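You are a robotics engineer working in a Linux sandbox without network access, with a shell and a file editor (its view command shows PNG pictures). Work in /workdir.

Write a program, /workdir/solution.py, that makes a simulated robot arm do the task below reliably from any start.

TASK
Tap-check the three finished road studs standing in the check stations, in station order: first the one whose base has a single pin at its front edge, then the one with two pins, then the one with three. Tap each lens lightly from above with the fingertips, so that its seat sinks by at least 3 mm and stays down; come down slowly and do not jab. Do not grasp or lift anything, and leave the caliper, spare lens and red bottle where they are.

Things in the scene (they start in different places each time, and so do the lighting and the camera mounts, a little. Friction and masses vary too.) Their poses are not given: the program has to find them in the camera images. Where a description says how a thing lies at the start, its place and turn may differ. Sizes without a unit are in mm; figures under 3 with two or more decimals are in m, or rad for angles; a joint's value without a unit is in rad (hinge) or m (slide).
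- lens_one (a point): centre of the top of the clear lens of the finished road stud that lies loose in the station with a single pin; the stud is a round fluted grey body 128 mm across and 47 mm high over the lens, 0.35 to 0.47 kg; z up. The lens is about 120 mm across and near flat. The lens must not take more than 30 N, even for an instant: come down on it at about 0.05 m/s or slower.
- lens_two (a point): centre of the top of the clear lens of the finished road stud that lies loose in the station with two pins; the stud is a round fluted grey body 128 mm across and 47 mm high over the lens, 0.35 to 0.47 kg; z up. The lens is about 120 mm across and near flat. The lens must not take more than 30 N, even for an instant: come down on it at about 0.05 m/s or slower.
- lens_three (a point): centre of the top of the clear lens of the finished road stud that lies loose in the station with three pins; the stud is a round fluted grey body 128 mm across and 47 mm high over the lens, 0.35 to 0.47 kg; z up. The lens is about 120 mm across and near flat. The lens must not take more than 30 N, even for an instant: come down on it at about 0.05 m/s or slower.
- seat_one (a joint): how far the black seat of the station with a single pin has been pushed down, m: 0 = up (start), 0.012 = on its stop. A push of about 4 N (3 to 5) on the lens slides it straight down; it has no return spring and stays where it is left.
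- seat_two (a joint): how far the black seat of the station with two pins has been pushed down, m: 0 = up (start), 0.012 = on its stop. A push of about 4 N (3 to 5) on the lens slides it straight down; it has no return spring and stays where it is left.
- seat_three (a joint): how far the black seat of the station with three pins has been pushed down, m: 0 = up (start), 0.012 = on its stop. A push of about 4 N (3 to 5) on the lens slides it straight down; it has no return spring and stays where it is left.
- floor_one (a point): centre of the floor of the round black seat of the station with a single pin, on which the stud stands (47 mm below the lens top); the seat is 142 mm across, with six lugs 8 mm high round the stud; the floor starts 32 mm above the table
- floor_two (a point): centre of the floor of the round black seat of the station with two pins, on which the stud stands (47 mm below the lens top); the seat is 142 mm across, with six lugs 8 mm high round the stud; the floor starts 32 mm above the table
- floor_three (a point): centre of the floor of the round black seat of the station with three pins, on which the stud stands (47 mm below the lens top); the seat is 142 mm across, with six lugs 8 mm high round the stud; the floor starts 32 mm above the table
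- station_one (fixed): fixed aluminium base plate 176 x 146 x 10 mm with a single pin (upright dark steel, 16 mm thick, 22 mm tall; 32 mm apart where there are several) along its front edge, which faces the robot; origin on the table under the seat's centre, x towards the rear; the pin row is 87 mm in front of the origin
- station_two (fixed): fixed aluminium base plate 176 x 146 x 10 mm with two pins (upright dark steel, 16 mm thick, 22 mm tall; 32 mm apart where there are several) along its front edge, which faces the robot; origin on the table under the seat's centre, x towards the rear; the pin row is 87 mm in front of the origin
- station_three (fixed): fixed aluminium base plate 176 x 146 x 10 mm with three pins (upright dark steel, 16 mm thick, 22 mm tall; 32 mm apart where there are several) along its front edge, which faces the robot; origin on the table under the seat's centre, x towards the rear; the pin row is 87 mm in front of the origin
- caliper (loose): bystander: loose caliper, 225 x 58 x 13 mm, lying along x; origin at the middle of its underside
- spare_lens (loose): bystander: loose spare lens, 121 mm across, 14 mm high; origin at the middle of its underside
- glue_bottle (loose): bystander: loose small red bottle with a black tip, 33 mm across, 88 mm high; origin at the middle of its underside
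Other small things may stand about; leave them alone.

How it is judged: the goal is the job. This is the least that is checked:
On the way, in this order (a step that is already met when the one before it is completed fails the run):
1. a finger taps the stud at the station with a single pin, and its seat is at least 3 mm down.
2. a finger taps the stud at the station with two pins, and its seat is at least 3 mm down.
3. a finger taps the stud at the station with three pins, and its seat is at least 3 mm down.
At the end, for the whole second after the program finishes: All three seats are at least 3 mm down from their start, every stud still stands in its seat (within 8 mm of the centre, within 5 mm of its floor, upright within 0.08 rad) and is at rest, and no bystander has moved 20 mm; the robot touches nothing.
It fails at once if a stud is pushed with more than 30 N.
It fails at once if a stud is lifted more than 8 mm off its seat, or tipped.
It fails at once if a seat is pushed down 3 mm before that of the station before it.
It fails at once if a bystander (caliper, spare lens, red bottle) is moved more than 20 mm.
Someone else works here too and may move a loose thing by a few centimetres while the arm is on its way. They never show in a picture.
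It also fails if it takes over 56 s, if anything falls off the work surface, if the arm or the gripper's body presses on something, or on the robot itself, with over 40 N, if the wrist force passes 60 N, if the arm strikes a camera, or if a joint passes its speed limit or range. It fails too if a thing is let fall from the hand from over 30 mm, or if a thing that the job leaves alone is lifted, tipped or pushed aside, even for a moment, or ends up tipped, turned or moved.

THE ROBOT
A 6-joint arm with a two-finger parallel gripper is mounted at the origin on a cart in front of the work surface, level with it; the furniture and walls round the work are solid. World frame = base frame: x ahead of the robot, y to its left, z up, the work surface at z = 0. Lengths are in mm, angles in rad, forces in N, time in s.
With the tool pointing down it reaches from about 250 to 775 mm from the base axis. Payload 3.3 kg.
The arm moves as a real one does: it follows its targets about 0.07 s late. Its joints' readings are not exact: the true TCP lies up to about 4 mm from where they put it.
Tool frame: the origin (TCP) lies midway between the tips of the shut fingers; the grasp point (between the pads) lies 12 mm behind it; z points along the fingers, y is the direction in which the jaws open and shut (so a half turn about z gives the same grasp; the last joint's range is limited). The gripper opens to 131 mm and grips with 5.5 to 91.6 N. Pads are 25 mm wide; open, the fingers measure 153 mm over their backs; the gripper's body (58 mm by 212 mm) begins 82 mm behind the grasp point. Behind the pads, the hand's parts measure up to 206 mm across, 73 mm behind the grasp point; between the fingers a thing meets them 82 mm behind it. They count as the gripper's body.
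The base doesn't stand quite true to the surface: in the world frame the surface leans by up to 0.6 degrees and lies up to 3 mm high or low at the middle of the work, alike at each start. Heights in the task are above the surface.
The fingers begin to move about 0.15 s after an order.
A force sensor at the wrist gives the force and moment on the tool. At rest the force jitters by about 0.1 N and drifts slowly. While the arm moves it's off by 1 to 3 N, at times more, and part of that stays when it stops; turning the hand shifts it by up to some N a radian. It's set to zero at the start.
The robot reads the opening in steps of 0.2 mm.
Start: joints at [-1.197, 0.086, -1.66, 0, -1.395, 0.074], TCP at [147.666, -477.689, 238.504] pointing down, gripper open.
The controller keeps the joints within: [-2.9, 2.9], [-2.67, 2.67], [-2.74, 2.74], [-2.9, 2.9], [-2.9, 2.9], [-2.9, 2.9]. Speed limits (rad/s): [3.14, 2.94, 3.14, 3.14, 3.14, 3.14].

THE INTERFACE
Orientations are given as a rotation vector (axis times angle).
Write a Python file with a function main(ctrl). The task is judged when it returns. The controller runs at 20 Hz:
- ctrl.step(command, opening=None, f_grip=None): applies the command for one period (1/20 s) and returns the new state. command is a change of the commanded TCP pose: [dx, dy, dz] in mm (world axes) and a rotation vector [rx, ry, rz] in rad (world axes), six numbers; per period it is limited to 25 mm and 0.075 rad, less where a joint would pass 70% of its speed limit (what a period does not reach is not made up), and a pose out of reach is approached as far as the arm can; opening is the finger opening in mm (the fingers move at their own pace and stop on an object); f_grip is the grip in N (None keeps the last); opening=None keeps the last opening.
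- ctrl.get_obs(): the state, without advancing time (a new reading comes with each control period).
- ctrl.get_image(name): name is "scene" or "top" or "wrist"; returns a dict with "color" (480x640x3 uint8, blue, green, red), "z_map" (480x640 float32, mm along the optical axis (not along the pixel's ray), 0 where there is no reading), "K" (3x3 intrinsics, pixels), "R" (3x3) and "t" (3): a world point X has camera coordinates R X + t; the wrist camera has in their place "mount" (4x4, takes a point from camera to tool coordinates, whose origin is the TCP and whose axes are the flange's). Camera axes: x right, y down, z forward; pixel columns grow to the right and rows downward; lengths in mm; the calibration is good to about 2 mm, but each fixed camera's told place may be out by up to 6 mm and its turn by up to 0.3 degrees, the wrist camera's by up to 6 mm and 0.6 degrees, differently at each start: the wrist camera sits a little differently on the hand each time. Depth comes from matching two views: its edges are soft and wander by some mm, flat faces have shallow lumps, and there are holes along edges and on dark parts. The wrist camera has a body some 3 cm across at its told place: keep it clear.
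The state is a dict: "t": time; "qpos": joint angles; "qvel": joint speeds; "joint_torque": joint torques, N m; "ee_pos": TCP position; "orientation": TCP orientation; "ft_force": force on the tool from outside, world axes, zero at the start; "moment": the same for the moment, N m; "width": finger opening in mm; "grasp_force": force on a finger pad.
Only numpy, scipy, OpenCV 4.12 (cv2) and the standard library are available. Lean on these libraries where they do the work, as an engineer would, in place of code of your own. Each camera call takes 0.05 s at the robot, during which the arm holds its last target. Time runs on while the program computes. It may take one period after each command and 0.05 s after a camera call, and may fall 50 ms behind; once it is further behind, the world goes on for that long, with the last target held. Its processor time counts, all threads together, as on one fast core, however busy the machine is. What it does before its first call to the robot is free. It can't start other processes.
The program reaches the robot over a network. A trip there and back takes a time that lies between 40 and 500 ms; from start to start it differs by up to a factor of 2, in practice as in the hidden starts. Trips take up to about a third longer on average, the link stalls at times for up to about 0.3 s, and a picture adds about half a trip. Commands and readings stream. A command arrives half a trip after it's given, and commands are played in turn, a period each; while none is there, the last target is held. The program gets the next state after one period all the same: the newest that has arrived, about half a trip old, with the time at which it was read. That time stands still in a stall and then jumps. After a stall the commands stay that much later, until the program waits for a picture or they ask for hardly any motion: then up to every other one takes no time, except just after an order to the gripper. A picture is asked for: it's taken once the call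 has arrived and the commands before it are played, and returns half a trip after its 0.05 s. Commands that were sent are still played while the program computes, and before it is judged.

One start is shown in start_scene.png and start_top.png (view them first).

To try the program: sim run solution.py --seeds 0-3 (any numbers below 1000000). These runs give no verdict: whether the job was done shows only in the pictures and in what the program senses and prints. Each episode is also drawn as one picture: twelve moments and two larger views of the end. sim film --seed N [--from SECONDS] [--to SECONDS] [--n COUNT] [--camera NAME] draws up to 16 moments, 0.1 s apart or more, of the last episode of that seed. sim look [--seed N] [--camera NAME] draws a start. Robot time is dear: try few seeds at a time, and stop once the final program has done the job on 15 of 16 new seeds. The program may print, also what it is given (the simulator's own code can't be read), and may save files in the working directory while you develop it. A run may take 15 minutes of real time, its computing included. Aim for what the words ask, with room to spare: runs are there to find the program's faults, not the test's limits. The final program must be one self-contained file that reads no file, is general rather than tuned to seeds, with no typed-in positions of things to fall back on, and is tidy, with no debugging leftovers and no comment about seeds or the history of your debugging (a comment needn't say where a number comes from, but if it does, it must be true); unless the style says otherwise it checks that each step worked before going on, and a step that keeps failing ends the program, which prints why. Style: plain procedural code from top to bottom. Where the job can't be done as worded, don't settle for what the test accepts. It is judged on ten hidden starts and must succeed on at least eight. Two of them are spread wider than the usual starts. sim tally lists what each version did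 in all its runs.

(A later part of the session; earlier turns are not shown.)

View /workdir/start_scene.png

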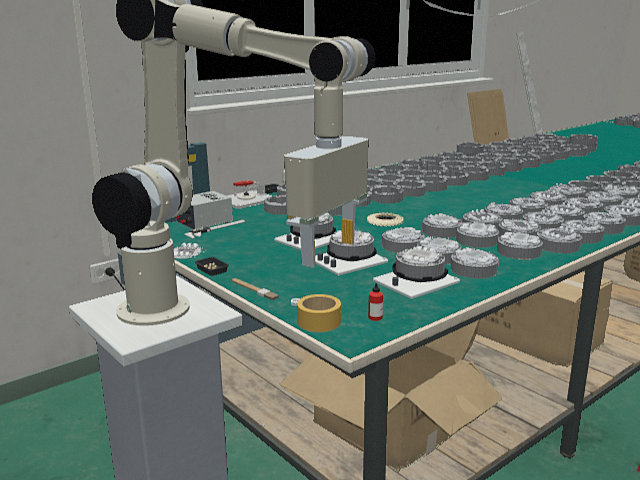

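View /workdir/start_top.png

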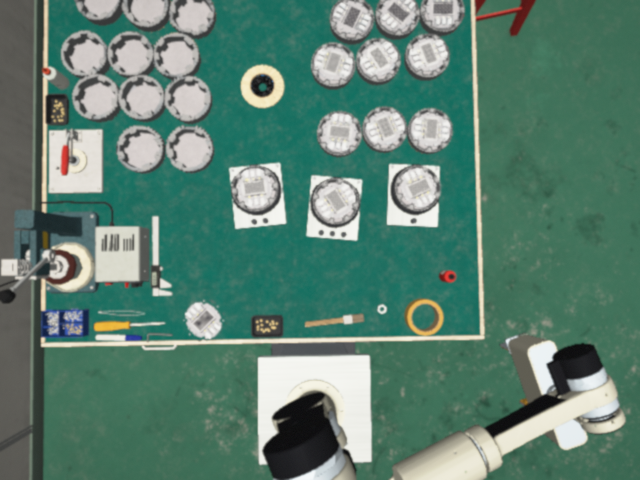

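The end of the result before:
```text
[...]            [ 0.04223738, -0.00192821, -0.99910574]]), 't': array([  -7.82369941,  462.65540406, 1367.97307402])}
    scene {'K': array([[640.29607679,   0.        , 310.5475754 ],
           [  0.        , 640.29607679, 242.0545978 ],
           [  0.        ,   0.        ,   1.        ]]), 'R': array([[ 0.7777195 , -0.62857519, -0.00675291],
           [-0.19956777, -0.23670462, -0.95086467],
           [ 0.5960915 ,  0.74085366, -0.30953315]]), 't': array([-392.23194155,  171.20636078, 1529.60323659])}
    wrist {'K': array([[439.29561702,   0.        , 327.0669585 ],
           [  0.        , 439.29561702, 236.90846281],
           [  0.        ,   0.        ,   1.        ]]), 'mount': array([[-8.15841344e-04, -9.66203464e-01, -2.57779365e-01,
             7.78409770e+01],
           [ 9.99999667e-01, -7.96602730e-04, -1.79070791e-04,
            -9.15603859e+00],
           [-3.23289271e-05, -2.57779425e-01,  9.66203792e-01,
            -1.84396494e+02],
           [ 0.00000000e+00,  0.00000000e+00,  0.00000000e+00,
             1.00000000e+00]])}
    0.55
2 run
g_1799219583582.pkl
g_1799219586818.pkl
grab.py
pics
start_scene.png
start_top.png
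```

```bash
cd /workdir; python3 -c "
import cv2,numpy as np,pickle,glob
ims=[cv2.imread(f'pics/look_{i}.png') for i in range(1,7)]
print(ims[0].shape)
cv2.imwrite('m.png',np.vstack([np.hstack(ims[:3]),np.hstack(ims[3:])]))
rows=[]
for f in sorted(glob.glob('g_*.pkl')):
    d=pickle.load(open(f,'rb'))['top']
    v,u=np.mgrid[:480,:640];z=d['z_map']
    P=(np.stack([u,v,np.ones_like(u)],-1)@np.linalg.inv(d['K']).T*z[...,None]-d['t'])@d['R']
    h=cv2.applyColorMap(np.clip((P[...,2]+10)*2.5,0,255).astype('u1'),cv2.COLORMAP_TURBO);h[z==0]=0
    rows.append(cv2.resize(np.hstack([d['color'][90:290,180:500],h[90:290,180:500]]),None,fx=3,fy=3,interpolation=cv2.INTER_NEAREST))
cv2.imwrite('d.png',np.vstack(rows))
"
```

View /workdir/m.png

View /workdir/d.png

```text
(480, 640, 3)
```

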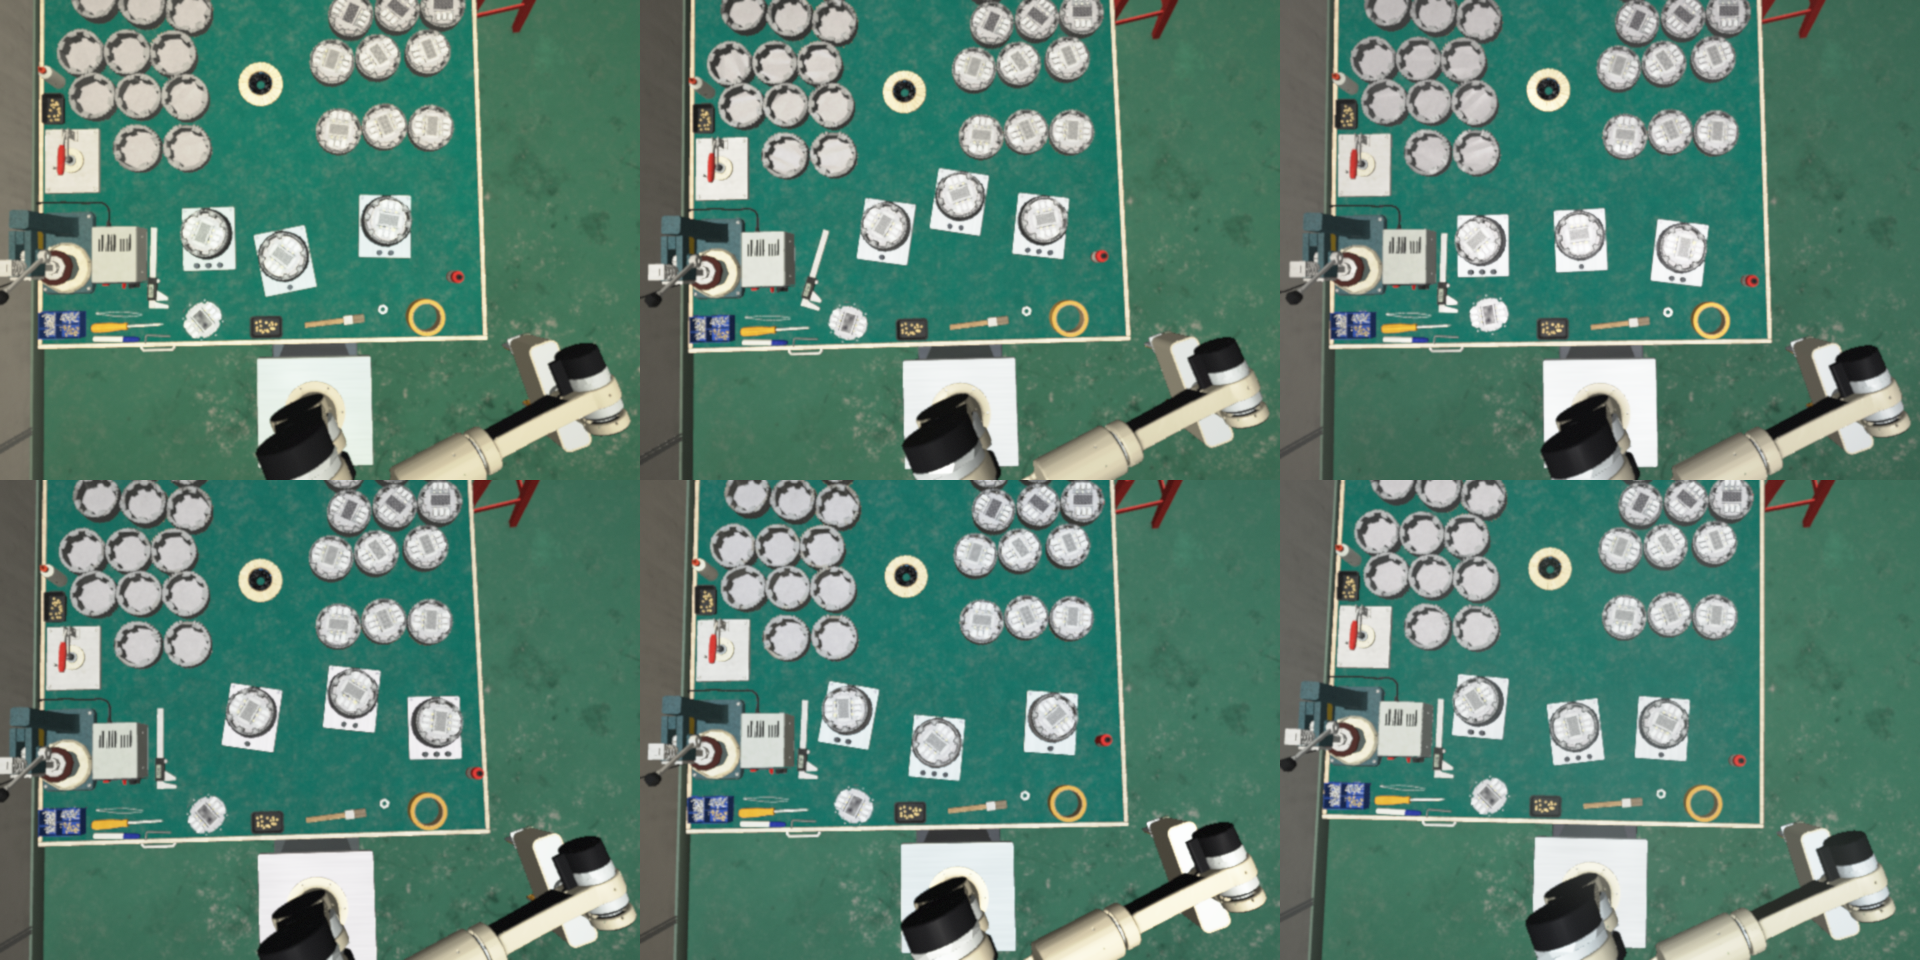

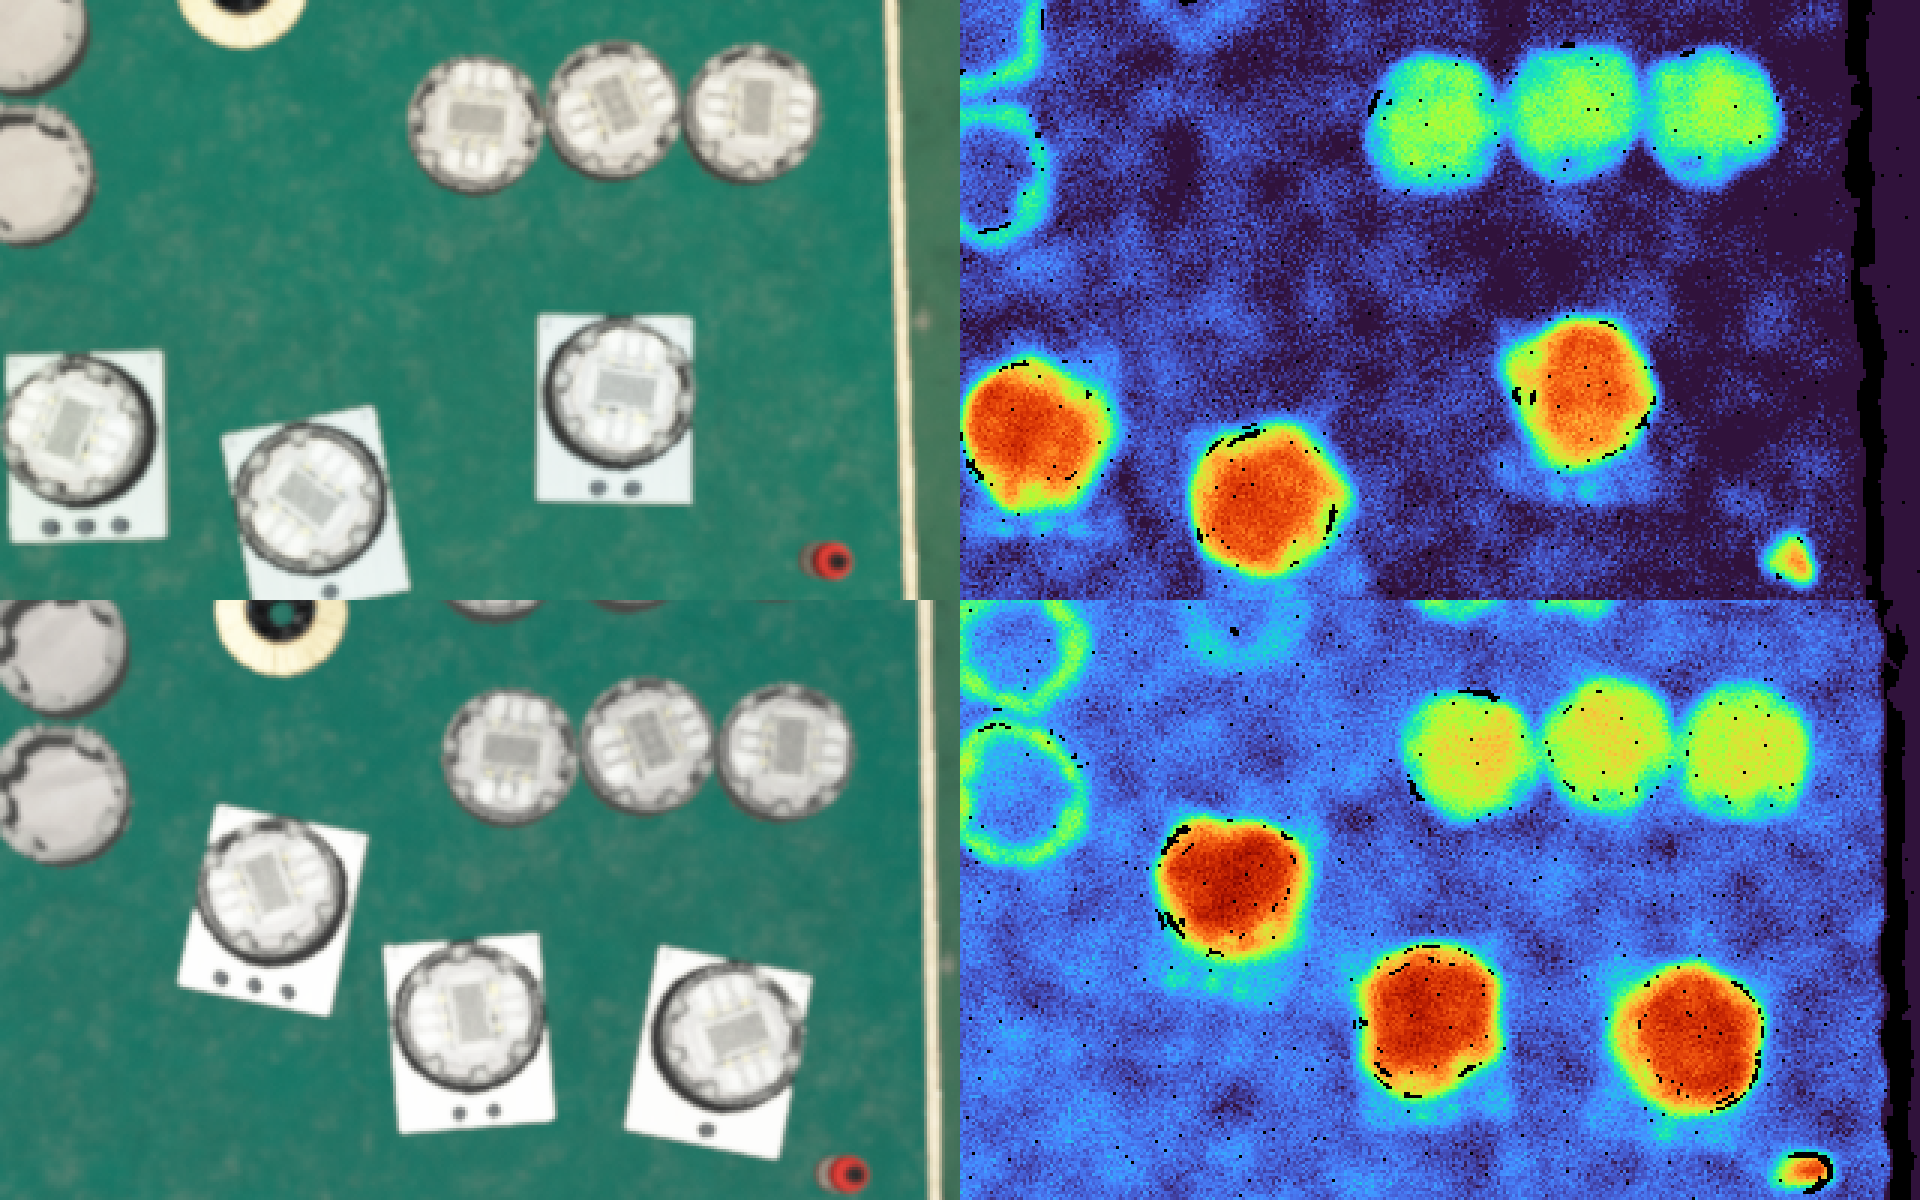

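```bash
cd /workdir; cat > solution.py <<'E'
"""Tap-check three road studs in station order. Lengths are in mm, forces in N."""
import itertools

import cv2
import numpy as np
from scipy.optimize import least_squares
from scipy.spatial.transform import Rotation

# Station and stud
LENS_HEIGHT = 79.0
STUD_RADIUS = 64.0
PLATE_HALF_WIDTH = 73.0
PLATE_FRONT = 103.0
PIN_ROW = 87.0
PIN_PITCH = 32.0
PIN_RADIUS = 8.0
PIN_MID_HEIGHT = 21.0

# Robot
REACH = (250.0, 775.0)
TOOL_DOWN = Rotation.from_rotvec([np.pi, 0.0, 0.0])
HOLD = np.zeros(6)


class StepFailed(Exception):
    """A step of the job did not work; the message says why."""


def point_cloud(image, rotation, origin):
    """World points of all pixels with a depth reading, given the camera's pose in the world."""
    rows, cols = np.nonzero(image["z_map"] > 0)
    rays = np.column_stack([cols, rows, np.ones(len(rows))]) @ np.linalg.inv(image["K"]).T
    return (rays * image["z_map"][rows, cols, None]) @ rotation.T + origin


def fit_plane(points, softness):
    """Outlier-tolerant coefficients (a, b, c) of z = a x + b y + c."""
    points = points[::max(1, len(points) // 2000)]
    design = np.column_stack([points[:, :2], np.ones(len(points))])
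    return least_squares(lambda c: design @ c - points[:, 2], [0.0, 0.0, np.median(points[:, 2])],
                         jac=lambda c: design, loss="cauchy", f_scale=softness, x_scale="jac").x


def find_raised_studs(image):
    """Lens centres of all stud-sized discs within reach that stand at a station's height."""
    points = point_cloud(image, image["R"].T, -image["R"].T @ image["t"])
    points = points[(points[:, 0] > 0) & (np.linalg.norm(points[:, :2], axis=1) < REACH[1] + 150)]
    table = fit_plane(points[np.abs(points[:, 2]) < 25], 3.0)
    height = points[:, 2] - points[:, :2] @ table[:2] - table[2]
    tops = points[np.abs(height - LENS_HEIGHT) < 16, :2]

    cell = 5.0
    corner = tops.min(axis=0) - 2 * STUD_RADIUS
    index = np.round((tops - corner) / cell).astype(int)
    grid = np.zeros(index.max(axis=0) + round(2 * STUD_RADIUS / cell), np.float32)
    grid[index[:, 0], index[:, 1]] = 1
    radius = cell * np.hypot(*np.mgrid[-18:19, -18:19])
    disc = radius < STUD_RADIUS - 4
    ring = (radius > STUD_RADIUS + 6) & (radius < STUD_RADIUS + 26)
    score = cv2.filter2D(grid, -1, disc / disc.sum() - ring / ring.sum())

    studs = []
    while score.max() > 0.55:
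        _, _, _, (col, row) = cv2.minMaxLoc(score)
        cv2.circle(score, (col, row), round(2 * STUD_RADIUS / cell), 0, -1)
        centre = corner + cell * np.array([row, col])
        centre = tops[np.linalg.norm(tops - centre, axis=1) < STUD_RADIUS + 8].mean(axis=0)
        if np.linalg.norm(centre) < REACH[1] + 20:
            studs.append(np.append(centre, centre @ table[:2] + table[2] + LENS_HEIGHT))
    return studs


def pin_scores(image, lens):
    """How well the plate in front of a stud matches one, two and three pins (correlations)."""
    cell, slack = 2.0, 14.0
    along = np.arange(-PIN_ROW - 12, -PIN_ROW + 13, cell)
    across = np.arange(-56, 57, cell)
    x, y = np.meshgrid(along, across, indexing="ij")
    templates = []
    for count in (1, 2, 3):
        pins = PIN_PITCH * (np.arange(count) - (count - 1) / 2)
        bright = np.hypot(x[..., None] + PIN_ROW, y[..., None] - pins).min(axis=2) > PIN_RADIUS
        templates.append(cv2.GaussianBlur(bright.astype(np.float32), (0, 0), 1.2))

    x, y = np.meshgrid(np.arange(along[0] - slack, along[-1] + slack + 1, cell),
                       np.arange(across[0] - slack, across[-1] + slack + 1, cell), indexing="ij")
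    patch = np.stack([x, y, np.full_like(x, PIN_MID_HEIGHT - LENS_HEIGHT)], axis=-1)
    red = image["color"][..., 2].astype(np.float32)
    scores = np.full(3, -1.0)
    for turn in np.radians(np.arange(-60, 61, 3)):
        world = patch @ Rotation.from_euler("z", turn).as_matrix().T + lens
        pixels = (world @ image["R"].T + image["t"]) @ image["K"].T
        pixels = (pixels[..., :2] / pixels[..., 2:]).astype(np.float32)
        view = cv2.remap(red, pixels, None, cv2.INTER_LINEAR)
        scores = np.maximum(scores, [cv2.matchTemplate(view, template, cv2.TM_CCOEFF_NORMED).max()
                                     for template in templates])
    return scores
E
cat > t1.py <<'E'
from solution import *
import pickle,glob,time
np.set_printoptions(precision=2,suppress=True)
for f in sorted(glob.glob('g_*.pkl')):
  for k in('top','top2'):
    d=pickle.load(open(f,'rb'))[k];t=time.time()
    for s in find_raised_studs(d): print(s,pin_scores(d,s))
    print(time.time()-t)
E
python3 t1.py
```

```text
[428.07  89.4   74.59] [0.88 0.52 0.38]
[493.97 298.17  76.44] [0.48 0.68 0.94]
[ 524.   -203.04   71.64] [0.6  0.94 0.66]
[458.68 529.41  78.69] [0.29 0.37 0.32]
1.5889949798583984
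[ 523.97 -204.     71.7 ] [0.6  0.94 0.66]
[494.56 300.09  76.93] [0.47 0.67 0.92]
[429.34  89.04  74.86] [0.87 0.51 0.37]
[458.01 527.1   79.32] [0.28 0.34 0.33]
1.5764739513397217
[ 516.37 -282.57   80.37] [0.97 0.61 0.47]
[536.95 -42.77  81.89] [0.6  0.93 0.7 ]
[657.41 135.95  82.89] [0.49 0.71 0.96]
[434.02 517.33  85.62] [0.26 0.32 0.27]
1.9004590511322021
[538.13 -41.2   81.92] [0.61 0.93 0.69]
[ 517.86 -282.58   80.08] [0.95 0.62 0.48]
[655.66 139.48  83.18] [0.48 0.71 0.95]
[434.38 518.12  86.32] [0.26 0.31 0.27]
1.4298059940338135
```

```bash
cd /workdir; python3 -m cProfile -s tottime t1.py | sed -n 20,36p
cp solution.py ex.py; cat >> ex.py <<'E'

import pickle,time
def main(ctrl):
    log=[];ims=[]
    def step(c,**k):
        o=ctrl.step(c,**k);log.append((np.array(c),o));return o
    def pic(n='wrist'):
        for _ in range(4): step(HOLD)
        im=ctrl.get_image(n);o=ctrl.get_obs();ims.append((im,o,len(log)));return o
    def move(p,o):
        d=p-o['ee_pos'];r=(TOOL_DOWN*Rotation.from_rotvec(o['orientation']).inv()).as_rotvec()
        n=int(max(np.linalg.norm(d)/10,np.linalg.norm(r)/.03,8))
        for w in np.diff((1-np.cos(np.linspace(0,np.pi,n+1)))/2): step(np.r_[d,r]*w,opening=0,f_grip=20)
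    im=ctrl.get_image('top')
    S=[s for s in find_raised_studs(im) if pin_scores(im,s).max()>.7]
    S.sort(key=lambda s:pin_scores(im,s).argmax());print(S)
    o=ctrl.get_obs()
    for s in S[:2]:
        move(s+[0,0,90],o);o=pic()
        move(s+[0,0,20],o);o=pic()
        for _ in range(10):o=step(HOLD)
        f0=o['ft_force'][2];z=o['ee_pos'][2]
        for i in range(200):
            dz=-.3 if z>o['ee_pos'][2]-3 else 0
            z+=dz;o=step([0,0,dz,0,0,0])
            if o['ft_force'][2]-f0>9 or z<s[2]-18:break
        o=pic()
        move(s+[0,0,90],o);o=pic()
    pickle.dump((S,log,ims),open('e_%d.pkl'%int(time.time()*1000),'wb'))
E
sim run ex.py --seeds 2
```

```text
1.917971134185791
         603470 function calls (587099 primitive calls) in 8.359 seconds

   Ordered by: internal time

   ncalls  tottime  percall  cumtime  percall filename:lineno(function)
     1968    4.150    0.002    4.150    0.002 {matchTemplate}
        4    2.470    0.617    2.662    0.666 solution.py:29(point_cloud)
       16    0.211    0.013    4.453    0.278 solution.py:73(pin_scores)
        4    0.185    0.046    0.185    0.046 {built-in method _pickle.load}
        8    0.179    0.022    0.180    0.022 _shape_base_impl.py:628(column_stack)
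      488    0.141    0.000    0.141    0.000 {built-in method marshal.loads}
        4    0.081    0.020    0.081    0.020 {filter2D}
    88/85    0.072    0.001    0.075    0.001 {built-in method _imp.create_dynamic}
      967    0.071    0.000    0.071    0.000 {method 'read' of '_io.BufferedReader' objects}
     2372    0.065    0.000    0.065    0.000 {method 'reduce' of 'numpy.ufunc' objects}
        4    0.042    0.010    2.868    0.717 solution.py:44(find_raised_studs)
seed 2: ran (26.13 s, 1.38 s of it while the program computed)
  peaks (forces smoothed over 0.04 s; joint_speed as a share of its limit): {'wrist_N': 20.53, 'joint_speed': 0.27}
  printed:
    [array([536.2689918 , 198.34881586,  85.90033779]), array([613.24717262, -13.63699334,  84.06994938]), array([ 538.67779314, -247.34205224,   81.99587834])]
seed 2 drawn, picture: /workdir/pics/film_3_2.png
1 run
```

```bash
cd /workdir; cat > v.py <<'E'
from solution import *
import pickle,glob
np.set_printoptions(precision=2,suppress=True,linewidth=150)
S,log,ims=pickle.load(open(sorted(glob.glob('e_*.pkl'))[-1],'rb'))
tiles=[]
for im,o,n in ims:
    R=Rotation.from_rotvec(o['orientation']).as_matrix();M=im['mount']
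    P=point_cloud(im,R@M[:3,:3],R@M[:3,3]+o['ee_pos'])
    Z=np.zeros((480,640));Z[im['z_map']>0]=P[:,2]
    h=cv2.applyColorMap(np.clip((Z-55)*6,0,255).astype('u1'),cv2.COLORMAP_TURBO);h[Z==0]=0
    tiles.append(np.vstack([im['color'],h]));print(n,o['t'],o['ee_pos'],o['ft_force'],o['width'],im['z_map'][im['z_map']>0].min())
cv2.imwrite('w.png',np.hstack([tiles[i] for i in(0,1,3)]))
for i,(c,o) in enumerate(log):
    if i%2==0: print(i,round(o['t'],2),c[2].round(2),o['ee_pos'],o['ft_force'])
E
python3 v.py
```

View /workdir/w.png

View /workdir/pics/film_3_2.png

```text
82 5.6917 [536.14 198.25 176.22] [-0.19  0.72  0.11] 0.48300000000000004 67.800125
94 6.4667 [536.17 197.93 104.91] [-0.14  0.48 -0.02] 0.48300000000000004 67.896164
232 13.5667 [536.42 198.48  70.15] [-5.8   1.08 17.93] 0.48300000000000004 67.80211
246 14.4417 [535.58 197.8  171.68] [0.08 0.58 0.17] 0.48300000000000004 67.757324
272 15.9333 [614.16 -14.42 177.89] [-0.23  0.73  0.17] 0.48300000000000004 67.66489
284 16.7083 [611.86 -12.38 100.99] [-0.19  0.53 -0.16] 0.48300000000000004 67.79803
421 23.775 [613.13 -12.53  69.  ] [-6.34  1.77 19.72] 0.48300000000000004 67.79248
435 24.6833 [611.95 -12.57 168.66] [-0.17  0.65  0.01] 0.48300000000000004 67.44877
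0 1.45 -0.03 [ 147.62 -477.46  238.08] [-0.21 -0.1   0.18]
2 1.55 -0.13 [ 147.62 -477.46  238.08] [0.1  0.04 0.2 ]
4 1.65 -0.23 [ 147.76 -477.29  238.05] [-0.19 -0.66  0.25]
6 1.76 -0.32 [ 149.37 -473.75  237.51] [ 0.25 -1.18 -0.26]
8 1.85 -0.42 [ 152.13 -468.16  237.05] [-0.12 -0.22 -0.32]
10 1.96 -0.51 [ 157.28 -459.9   236.59] [-0.56 -0.37  0.16]
12 2.05 -0.6 [ 162.65 -451.    236.  ] [ 0.1  -0.71  0.19]
14 2.15 -0.69 [ 169.49 -439.38  235.02] [-0.32 -0.73 -0.34]
16 2.24 -0.77 [ 176.66 -427.04  233.89] [-0.64 -0.09  0.05]
18 2.35 -0.85 [ 186.19 -410.45  232.38] [-0.    0.26  0.03]
20 2.45 -0.92 [ 195.96 -393.36  230.82] [-0.35 -0.36 -0.04]
22 2.55 -0.99 [ 206.67 -374.62  229.12] [-0.61 -0.51  0.45]
24 2.65 -1.04 [ 218.24 -354.36  227.28] [-0.05  0.12 -0.45]
26 2.76 -1.1 [ 231.68 -330.85  225.15] [ 0.11  0.75 -1.08]
28 2.85 -1.14 [ 243.71 -309.82  223.25] [-0.62  0.41 -0.05]
30 2.95 -1.18 [ 257.45 -285.83  221.09] [-0.25 -0.55  0.42]
32 3.04 -1.21 [ 270.53 -262.99  219.03] [ 0.52 -0.42  0.49]
34 3.15 -1.23 [ 286.5  -235.15  216.53] [ 0.61 -0.28  0.59]
36 3.26 -1.25 [ 302.89 -206.56  213.96] [-0.3  -0.43 -0.8 ]
38 3.35 -1.25 [ 317.   -181.96  211.77] [ 0.81 -0.75  0.05]
40 3.45 -1.25 [ 332.69 -154.9   210.62] [-0.12  0.64  0.99]
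42 3.56 -1.24 [ 347.77 -124.92  206.76] [ 0.38  0.69 -0.45]
44 3.65 -1.22 [ 361.1  -100.    203.66] [ 0.03 -0.6  -0.32]
46 3.74 -1.2 [375.34 -75.51 201.51] [ 0.25 -0.38 -0.14]
48 3.84 -1.16 [390.58 -49.16 199.23] [-0.44  0.5   0.93]
50 3.94 -1.12 [404.49 -24.95 196.96] [0.89 0.71 0.31]
52 4.05 -1.07 [419.72   1.56 194.69] [ 1.29 -0.21 -0.72]
54 4.15 -1.02 [433.74  25.77 192.57] [-0.78  0.85  0.25]
56 4.25 -0.95 [447.05  48.9  190.46] [ 0.35  0.74 -0.07]
58 4.35 -0.89 [459.66  70.79 188.51] [-0.45  0.69 -0.52]
60 4.45 -0.81 [471.51  91.33 186.69] [ 0.08  1.22 -0.12]
62 4.56 -0.73 [483.39 111.89 184.87] [ 0.45  0.87 -0.4 ]
64 4.65 -0.65 [492.72 127.87 183.46] [0.2  0.24 0.39]
66 4.75 -0.56 [502.27 143.77 182.07] [ 0.25  0.7  -0.  ]
68 4.86 -0.47 [511.66 159.04 180.75] [ 0.68  0.74 -0.62]
70 4.95 -0.37 [518.9  170.24 179.84] [ 0.02  1.04 -0.42]
72 5.05 -0.28 [525.07 180.09 178.77] [-0.48  0.88 -0.12]
74 5.15 -0.18 [529.92 187.82 177.56] [-0.25  0.45 -0.28]
76 5.25 -0.08 [533.29 193.4  176.69] [ 0.27  1.06 -0.02]
78 5.35 0.0 [535.39 196.89 176.29] [-0.04  0.99 -0.07]
80 5.45 0.0 [536.22 198.25 176.19] [ 0.18  0.61 -0.08]
82 5.74 -2.68 [536.13 198.25 176.22] [-0.19  0.77  0.09]
84 5.84 -11.41 [536.13 198.23 176.2 ] [-0.13  0.7   0.43]
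86 5.94 -13.45 [538.46 198.97 170.35] [-0.01  0.43  2.98]
88 6.04 -7.62 [539.24 199.29 146.78] [-0.22  1.42  1.27]
90 6.14 0.0 [536.85 198.23 119.19] [-0.61  0.57 -2.14]
92 6.24 0.0 [535.09 197.45 105.54] [-0.63  0.22 -2.52]
94 6.52 0.0 [536.29 197.98 104.96] [-0.4   0.39 -0.16]
96 6.62 0.0 [536.59 198.12 105.51] [-0.27  0.31 -0.07]
98 6.72 0.0 [536.84 198.23 106.06] [ 0.19  0.66 -0.11]
100 6.81 0.0 [536.97 198.29 106.35] [0.15 0.26 0.1 ]
102 6.91 0.0 [537.05 198.32 106.47] [-0.05  0.6   0.02]
104 7.02 -0.3 [536.91 198.26 106.37] [0.06 0.46 0.23]
106 7.12 -0.3 [536.63 198.14 106.13] [-0.01  0.46  0.02]
108 7.22 -0.3 [536.69 198.17 105.87] [-0.02  0.73  0.03]
110 7.32 -0.3 [536.74 198.18 105.57] [-0.66  0.46 -0.1 ]
112 7.42 -0.3 [536.8  198.21 105.3 ] [ 0.04  0.58 -0.16]
114 7.52 -0.3 [536.89 198.26 105.05] [-0.14  0.61 -0.14]
116 7.62 -0.3 [536.99 198.3  104.8 ] [-0.09  0.4   0.01]
118 7.72 -0.3 [537.06 198.33 104.4 ] [ 0.    0.62 -0.11]
120 7.82 -0.3 [536.9  198.26 103.24] [-0.12  0.66  0.22]
122 7.92 -0.3 [536.64 198.24 101.94] [-0.32  0.32  0.11]
124 8.02 -0.3 [536.48 198.32 100.96] [-0.19  0.42  0.18]
126 8.12 -0.3 [536.45 198.32 100.22] [-0.09  0.78  0.24]
128 8.22 -0.3 [536.45 198.31  99.57] [-0.15  0.49  0.07]
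130 8.32 -0.3 [536.44 198.31  98.94] [-0.04  0.6   0.03]
132 8.42 -0.3 [536.43 198.31  98.32] [-0.04  0.52  0.02]
134 8.52 -0.3 [536.43 198.3   97.71] [0.09 0.35 0.05]
136 8.62 -0.3 [536.43 198.3   97.1 ] [-0.23  0.33 -0.13]
138 8.72 -0.3 [536.42 198.3   96.5 ] [ 0.02  0.48 -0.1 ]
140 8.82 -0.3 [536.42 198.3   95.9 ] [ 0.2   0.34 -0.01]
142 8.93 -0.3 [536.42 198.3   95.25] [-0.1   0.52 -0.09]
144 9.02 -0.3 [536.42 198.3   94.7 ] [-0.14  0.46  0.1 ]
146 9.12 -0.3 [536.42 198.3   94.1 ] [-0.03  0.67  0.41]
148 9.22 -0.3 [536.42 198.3   93.5 ] [-0.02  0.6  -0.21]
150 9.32 -0.3 [536.42 198.3   92.9 ] [-0.26  0.45 -0.02]
152 9.43 -0.3 [536.42 198.3   92.25] [-0.13  0.56  0.19]
154 9.52 -0.3 [536.42 198.3   91.7 ] [-0.28  0.48  0.24]
156 9.62 -0.3 [536.42 198.3   91.1 ] [-0.16  0.54 -0.04]
158 9.62 -0.3 [536.42 198.3   91.1 ] [-0.16  0.54 -0.04]
160 9.82 -0.3 [536.37 198.28  90.01] [-0.03  0.55  0.11]
162 9.92 -0.3 [536.45 198.32  89.7 ] [-0.11  0.27  0.02]
164 10.02 -0.3 [536.45 198.32  89.1 ] [-0.15  0.52 -0.07]
166 10.12 -0.3 [536.41 198.3   88.45] [ 0.07  0.38 -0.19]
168 10.22 -0.3 [536.41 198.3   87.83] [-0.1   0.55  0.09]
170 10.32 -0.3 [536.42 198.3   87.24] [ 0.06  0.59 -0.35]
172 10.43 -0.3 [536.42 198.3   86.6 ] [-0.2   0.55  0.02]
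174 10.52 -0.3 [536.42 198.3   86.05] [ 0.02  0.56 -0.19]
176 10.62 -0.3 [536.4  198.35  85.44] [-0.1   0.49  0.07]
178 10.72 -0.3 [536.35 198.42  84.83] [ 0.13  0.86 -0.05]
180 10.82 -0.3 [536.35 198.42  84.23] [0.13 0.34 0.08]
182 10.93 -0.3 [536.35 198.43  83.58] [0.03 0.28 0.22]
184 11.02 -0.3 [536.35 198.43  83.03] [-0.25  0.42  0.11]
186 11.12 -0.3 [536.35 198.43  82.43] [-0.29  0.62  0.1 ]
188 11.22 -0.3 [536.35 198.43  81.78] [0.15 0.44 0.13]
190 11.32 -0.3 [536.37 198.43  81.46] [-1.24  0.4   4.05]
192 11.42 -0.3 [536.38 198.44  81.03] [-1.26  0.31  3.73]
194 11.52 -0.3 [536.38 198.44  80.26] [-1.16  0.28  3.45]
196 11.62 -0.3 [536.37 198.44  79.49] [-0.95  0.65  3.48]
198 11.72 -0.3 [536.37 198.44  78.84] [-1.23  0.48  3.91]
200 11.82 -0.3 [536.37 198.44  78.27] [-1.21  0.5   3.89]
202 11.91 -0.3 [536.37 198.44  77.71] [-1.22  0.96  3.65]
204 12.02 -0.3 [536.37 198.45  77.05] [-1.36  0.83  3.61]
206 12.12 -0.3 [536.37 198.45  76.45] [-1.19  0.97  3.54]
208 12.21 -0.3 [536.37 198.45  75.89] [-1.14  0.9   3.51]
210 12.31 -0.3 [536.37 198.45  75.29] [-1.22  0.97  3.52]
212 12.42 -0.3 [536.37 198.45  74.64] [-1.29  1.22  3.79]
214 12.52 -0.3 [536.37 198.45  74.04] [-1.35  1.04  3.65]
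216 12.62 -0.3 [536.37 198.45  73.44] [-1.25  1.34  3.84]
218 12.72 -0.3 [536.37 198.45  72.79] [-1.16  1.23  3.92]
220 12.82 -0.3 [536.36 198.46  72.24] [-1.59  1.51  3.86]
222 12.92 -0.3 [536.36 198.46  71.64] [-1.68  1.6   3.83]
224 13.02 -0.3 [536.36 198.46  71.04] [-1.5   1.49  3.82]
226 13.12 -0.3 [536.36 198.46  70.39] [-1.42  1.98  3.95]
228 13.22 0.0 [536.38 198.46  70.21] [-2.7   1.74 11.01]
230 13.32 0.0 [536.4  198.47  70.2 ] [-4.04  1.22 12.65]
232 13.62 2.59 [536.42 198.48  70.15] [-5.4   0.94 18.04]
234 13.72 11.7 [536.42 198.48  70.15] [-5.28  0.75 18.03]
236 13.82 16.34 [534.64 197.62  72.23] [ 0.18  0.44 -2.88]
238 13.92 14.74 [531.11 195.87  91.93] [-0.46  0.62 -1.96]
240 14.02 7.51 [533.24 196.77 126.16] [-0.43 -0.2   0.47]
242 14.12 0.0 [535.76 197.88 156.76] [0.73 0.82 2.6 ]
244 14.22 0.0 [537.   198.43 170.9 ] [-0.08  0.76  2.15]
246 14.49 0.01 [535.42 197.73 171.68] [0.09 0.6  0.11]
248 14.59 0.06 [535.28 197.4  171.69] [-0.27  1.21 -0.2 ]
250 14.69 0.1 [536.61 194.5  172.48] [-0.4   2.01  0.16]
252 14.79 0.14 [541.09 183.87 173.72] [-1.07  1.73  0.36]
254 14.88 0.16 [547.58 166.89 174.86] [-0.63  1.78 -0.78]
256 14.99 0.17 [557.61 140.43 177.58] [-1.13  0.75  0.24]
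258 15.1 0.17 [569.24 109.32 179.29] [-1.52  1.87  0.52]
260 15.19 0.15 [579.35  81.43 179.64] [ 0.03  1.61 -0.71]
262 15.3 0.12 [590.93  49.43 179.86] [-0.35  0.34  0.54]
264 15.39 0.08 [599.69  25.31 180.04] [-0.43 -0.51  0.36]
266 15.49 0.04 [607.38   4.16 180.13] [-0.1  -0.53  0.58]
268 15.59 0.0 [612.44  -9.65 179.72] [ 0.34 -0.92  0.38]
270 15.69 0.0 [614.32 -14.61 178.48] [ 0.39 -0.24  0.09]
272 15.98 -2.81 [614.16 -14.42 177.89] [-0.04  0.71 -0.09]
274 16.08 -11.97 [614.13 -14.42 177.64] [-0.32  0.76  0.51]
276 16.18 -14.12 [615.68 -14.15 170.14] [-0.06  0.58  2.88]
278 16.29 -8.0 [615.17 -13.52 143.17] [0.27 0.89 0.38]
280 16.38 0.0 [613.02 -13.17 117.99] [-0.08  0.09 -0.99]
282 16.48 0.0 [610.87 -12.97 102.05] [-0.52  0.22 -2.74]
284 16.76 0.0 [612.05 -12.3  101.22] [-0.39  0.34 -0.07]
286 16.79 0.0 [612.19 -12.25 101.46] [-0.03  0.38 -0.1 ]
288 16.96 0.0 [612.73 -12.11 102.62] [-0.24  0.7   0.06]
290 17.06 0.0 [612.91 -12.31 102.95] [ 0.09  0.41 -0.01]
292 17.15 0.0 [612.99 -12.4  103.07] [-0.19  0.79 -0.07]
294 17.26 -0.3 [613.04 -12.46 103.13] [-0.18  0.65  0.09]
296 17.36 -0.3 [613.07 -12.5  103.16] [-0.34  0.59  0.19]
298 17.46 -0.3 [613.33 -12.51 103.16] [-0.09  0.49 -0.26]
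300 17.56 -0.3 [613.74 -12.51 103.16] [-0.04  0.62  0.14]
302 17.66 -0.3 [614.14 -12.5  103.17] [-0.19  0.45 -0.17]
304 17.76 0 [614.42 -12.5  103.06] [0.26 0.66 0.06]
306 17.86 0 [614.09 -12.52 102.47] [-0.29  0.61  0.09]
308 17.97 -0.3 [613.79 -12.53 102.03] [ 0.06  0.46 -0.2 ]
310 18.06 0 [613.73 -12.53 101.64] [-0.26  0.68  0.19]
312 18.16 -0.3 [613.52 -12.54 100.43] [0.35 0.51 0.13]
314 18.26 -0.3 [613.17 -12.55  99.31] [0.18 0.71 0.37]
316 18.36 -0.3 [613.14 -12.56  98.52] [-0.14  0.51  0.33]
318 18.46 -0.3 [613.09 -12.56  97.79] [0.07 0.58 0.16]
320 18.56 -0.3 [613.05 -12.56  97.12] [-0.14  0.64 -0.1 ]
322 18.66 -0.3 [613.04 -12.56  96.49] [-0.09  0.68  0.07]
324 18.76 -0.3 [613.04 -12.56  95.88] [-0.4   0.76  0.14]
326 18.86 -0.3 [613.03 -12.56  95.27] [-0.01  0.79  0.18]
328 18.97 -0.3 [613.03 -12.56  94.61] [ 0.02  0.94 -0.02]
330 18.97 -0.3 [613.03 -12.56  94.61] [ 0.02  0.94 -0.02]
332 19.16 -0.3 [613.   -12.56  93.51] [-0.23  0.77 -0.13]
334 19.26 -0.3 [612.94 -12.57  93.38] [-0.16  0.5   0.16]
336 19.36 -0.3 [613.14 -12.56  92.98] [-0.06  0.66 -0.12]
338 19.46 -0.3 [613.06 -12.56  92.3 ] [ 0.12  0.61 -0.1 ]
340 19.56 -0.3 [613.01 -12.56  91.63] [-0.11  0.69 -0.21]
342 19.66 -0.3 [613.02 -12.56  91.04] [0.04 0.61 0.05]
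344 19.75 -0.3 [613.03 -12.56  90.5 ] [-0.22  0.53  0.08]
346 19.85 -0.3 [613.03 -12.56  89.91] [-0.21  0.33 -0.03]
348 19.96 -0.3 [613.03 -12.56  89.26] [ 0.04  0.84 -0.06]
350 20.06 -0.3 [613.03 -12.56  88.66] [-0.13  0.63  0.05]
352 20.16 -0.3 [613.03 -12.56  88.06] [-0.11  0.57 -0.02]
354 20.26 -0.3 [613.03 -12.56  87.46] [-0.15  0.4   0.21]
356 20.36 -0.3 [613.03 -12.56  86.86] [-0.29  0.51  0.15]
358 20.46 -0.3 [613.03 -12.56  86.26] [-0.15  0.75  0.12]
360 20.56 -0.3 [613.03 -12.56  85.66] [0.1  0.62 0.19]
362 20.65 -0.3 [613.03 -12.56  85.11] [-0.19  0.6   0.01]
364 20.76 -0.3 [613.03 -12.56  84.46] [-0.17  0.66  0.17]
366 20.86 -0.3 [613.03 -12.56  83.86] [-0.27  0.33 -0.12]
368 20.95 -0.3 [613.03 -12.56  83.31] [-0.    0.45  0.07]
370 21.06 -0.3 [613.03 -12.56  82.66] [0.02 0.9  0.09]
372 21.16 -0.3 [613.03 -12.56  82.06] [-0.14  0.76 -0.13]
374 21.26 -0.3 [613.03 -12.56  81.46] [-0.21  0.72  0.11]
376 21.36 -0.3 [613.03 -12.56  80.86] [-0.34  0.58  0.37]
378 21.46 -0.3 [613.05 -12.58  80.42] [-0.93  1.16  4.  ]
380 21.56 -0.3 [613.08 -12.59  80.2 ] [-2.03  1.38  4.17]
382 21.66 -0.3 [613.08 -12.59  79.44] [-1.65  1.36  4.35]
384 21.76 -0.3 [613.07 -12.59  78.66] [-1.39  1.65  4.18]
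386 21.86 -0.3 [613.07 -12.58  77.97] [-1.37  1.52  4.4 ]
388 21.96 -0.3 [613.07 -12.58  77.33] [-1.42  1.45  4.24]
390 22.06 -0.3 [613.07 -12.58  76.71] [-1.15  1.54  4.  ]
392 22.16 -0.3 [613.07 -12.58  76.1 ] [-1.72  1.55  4.24]
394 22.25 -0.3 [613.06 -12.58  75.54] [-1.39  1.73  4.34]
396 22.36 -0.3 [613.06 -12.58  74.89] [-1.39  1.87  4.34]
398 22.46 -0.3 [613.06 -12.58  74.28] [-1.49  1.75  4.49]
400 22.55 -0.3 [613.06 -12.57  73.73] [-1.23  1.8   4.08]
402 22.66 -0.3 [613.06 -12.58  73.08] [-1.25  2.03  4.25]
404 22.76 -0.3 [613.05 -12.57  72.48] [-1.42  1.95  4.51]
406 22.86 -0.3 [613.05 -12.57  71.88] [-1.35  2.39  4.4 ]
408 22.96 -0.3 [613.05 -12.57  71.28] [-1.66  2.41  4.09]
410 23.06 -0.3 [613.05 -12.57  70.68] [-1.41  2.19  4.49]
412 23.16 -0.3 [613.05 -12.57  70.07] [-1.33  2.38  4.61]
414 23.26 -0.3 [613.05 -12.57  69.48] [-1.41  2.52  4.38]
416 23.36 -0.3 [613.06 -12.57  69.1 ] [-2.25  3.18 10.62]
418 23.46 0.0 [613.09 -12.57  69.09] [-3.77  2.99 11.21]
420 23.56 0.0 [613.11 -12.54  69.02] [-5.26  2.04 17.72]
422 23.87 7.46 [613.13 -12.52  69.  ] [-6.57  1.59 19.7 ]
424 23.98 14.64 [613.   -12.52  69.13] [0.69 1.1  5.37]
426 24.07 16.23 [608.94 -12.68  75.92] [-0.76  0.28 -4.5 ]
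428 24.18 11.62 [608.2  -12.71 105.77] [ 0.39  1.02 -0.88]
430 24.24 2.57 [610.23 -12.64 129.31] [-0.16  0.2   1.29]
432 24.38 0.0 [613.62 -12.51 163.5 ] [0.1  0.34 3.2 ]
434 24.48 0.0 [613.28 -12.52 168.68] [0.1  0.37 1.11]
```

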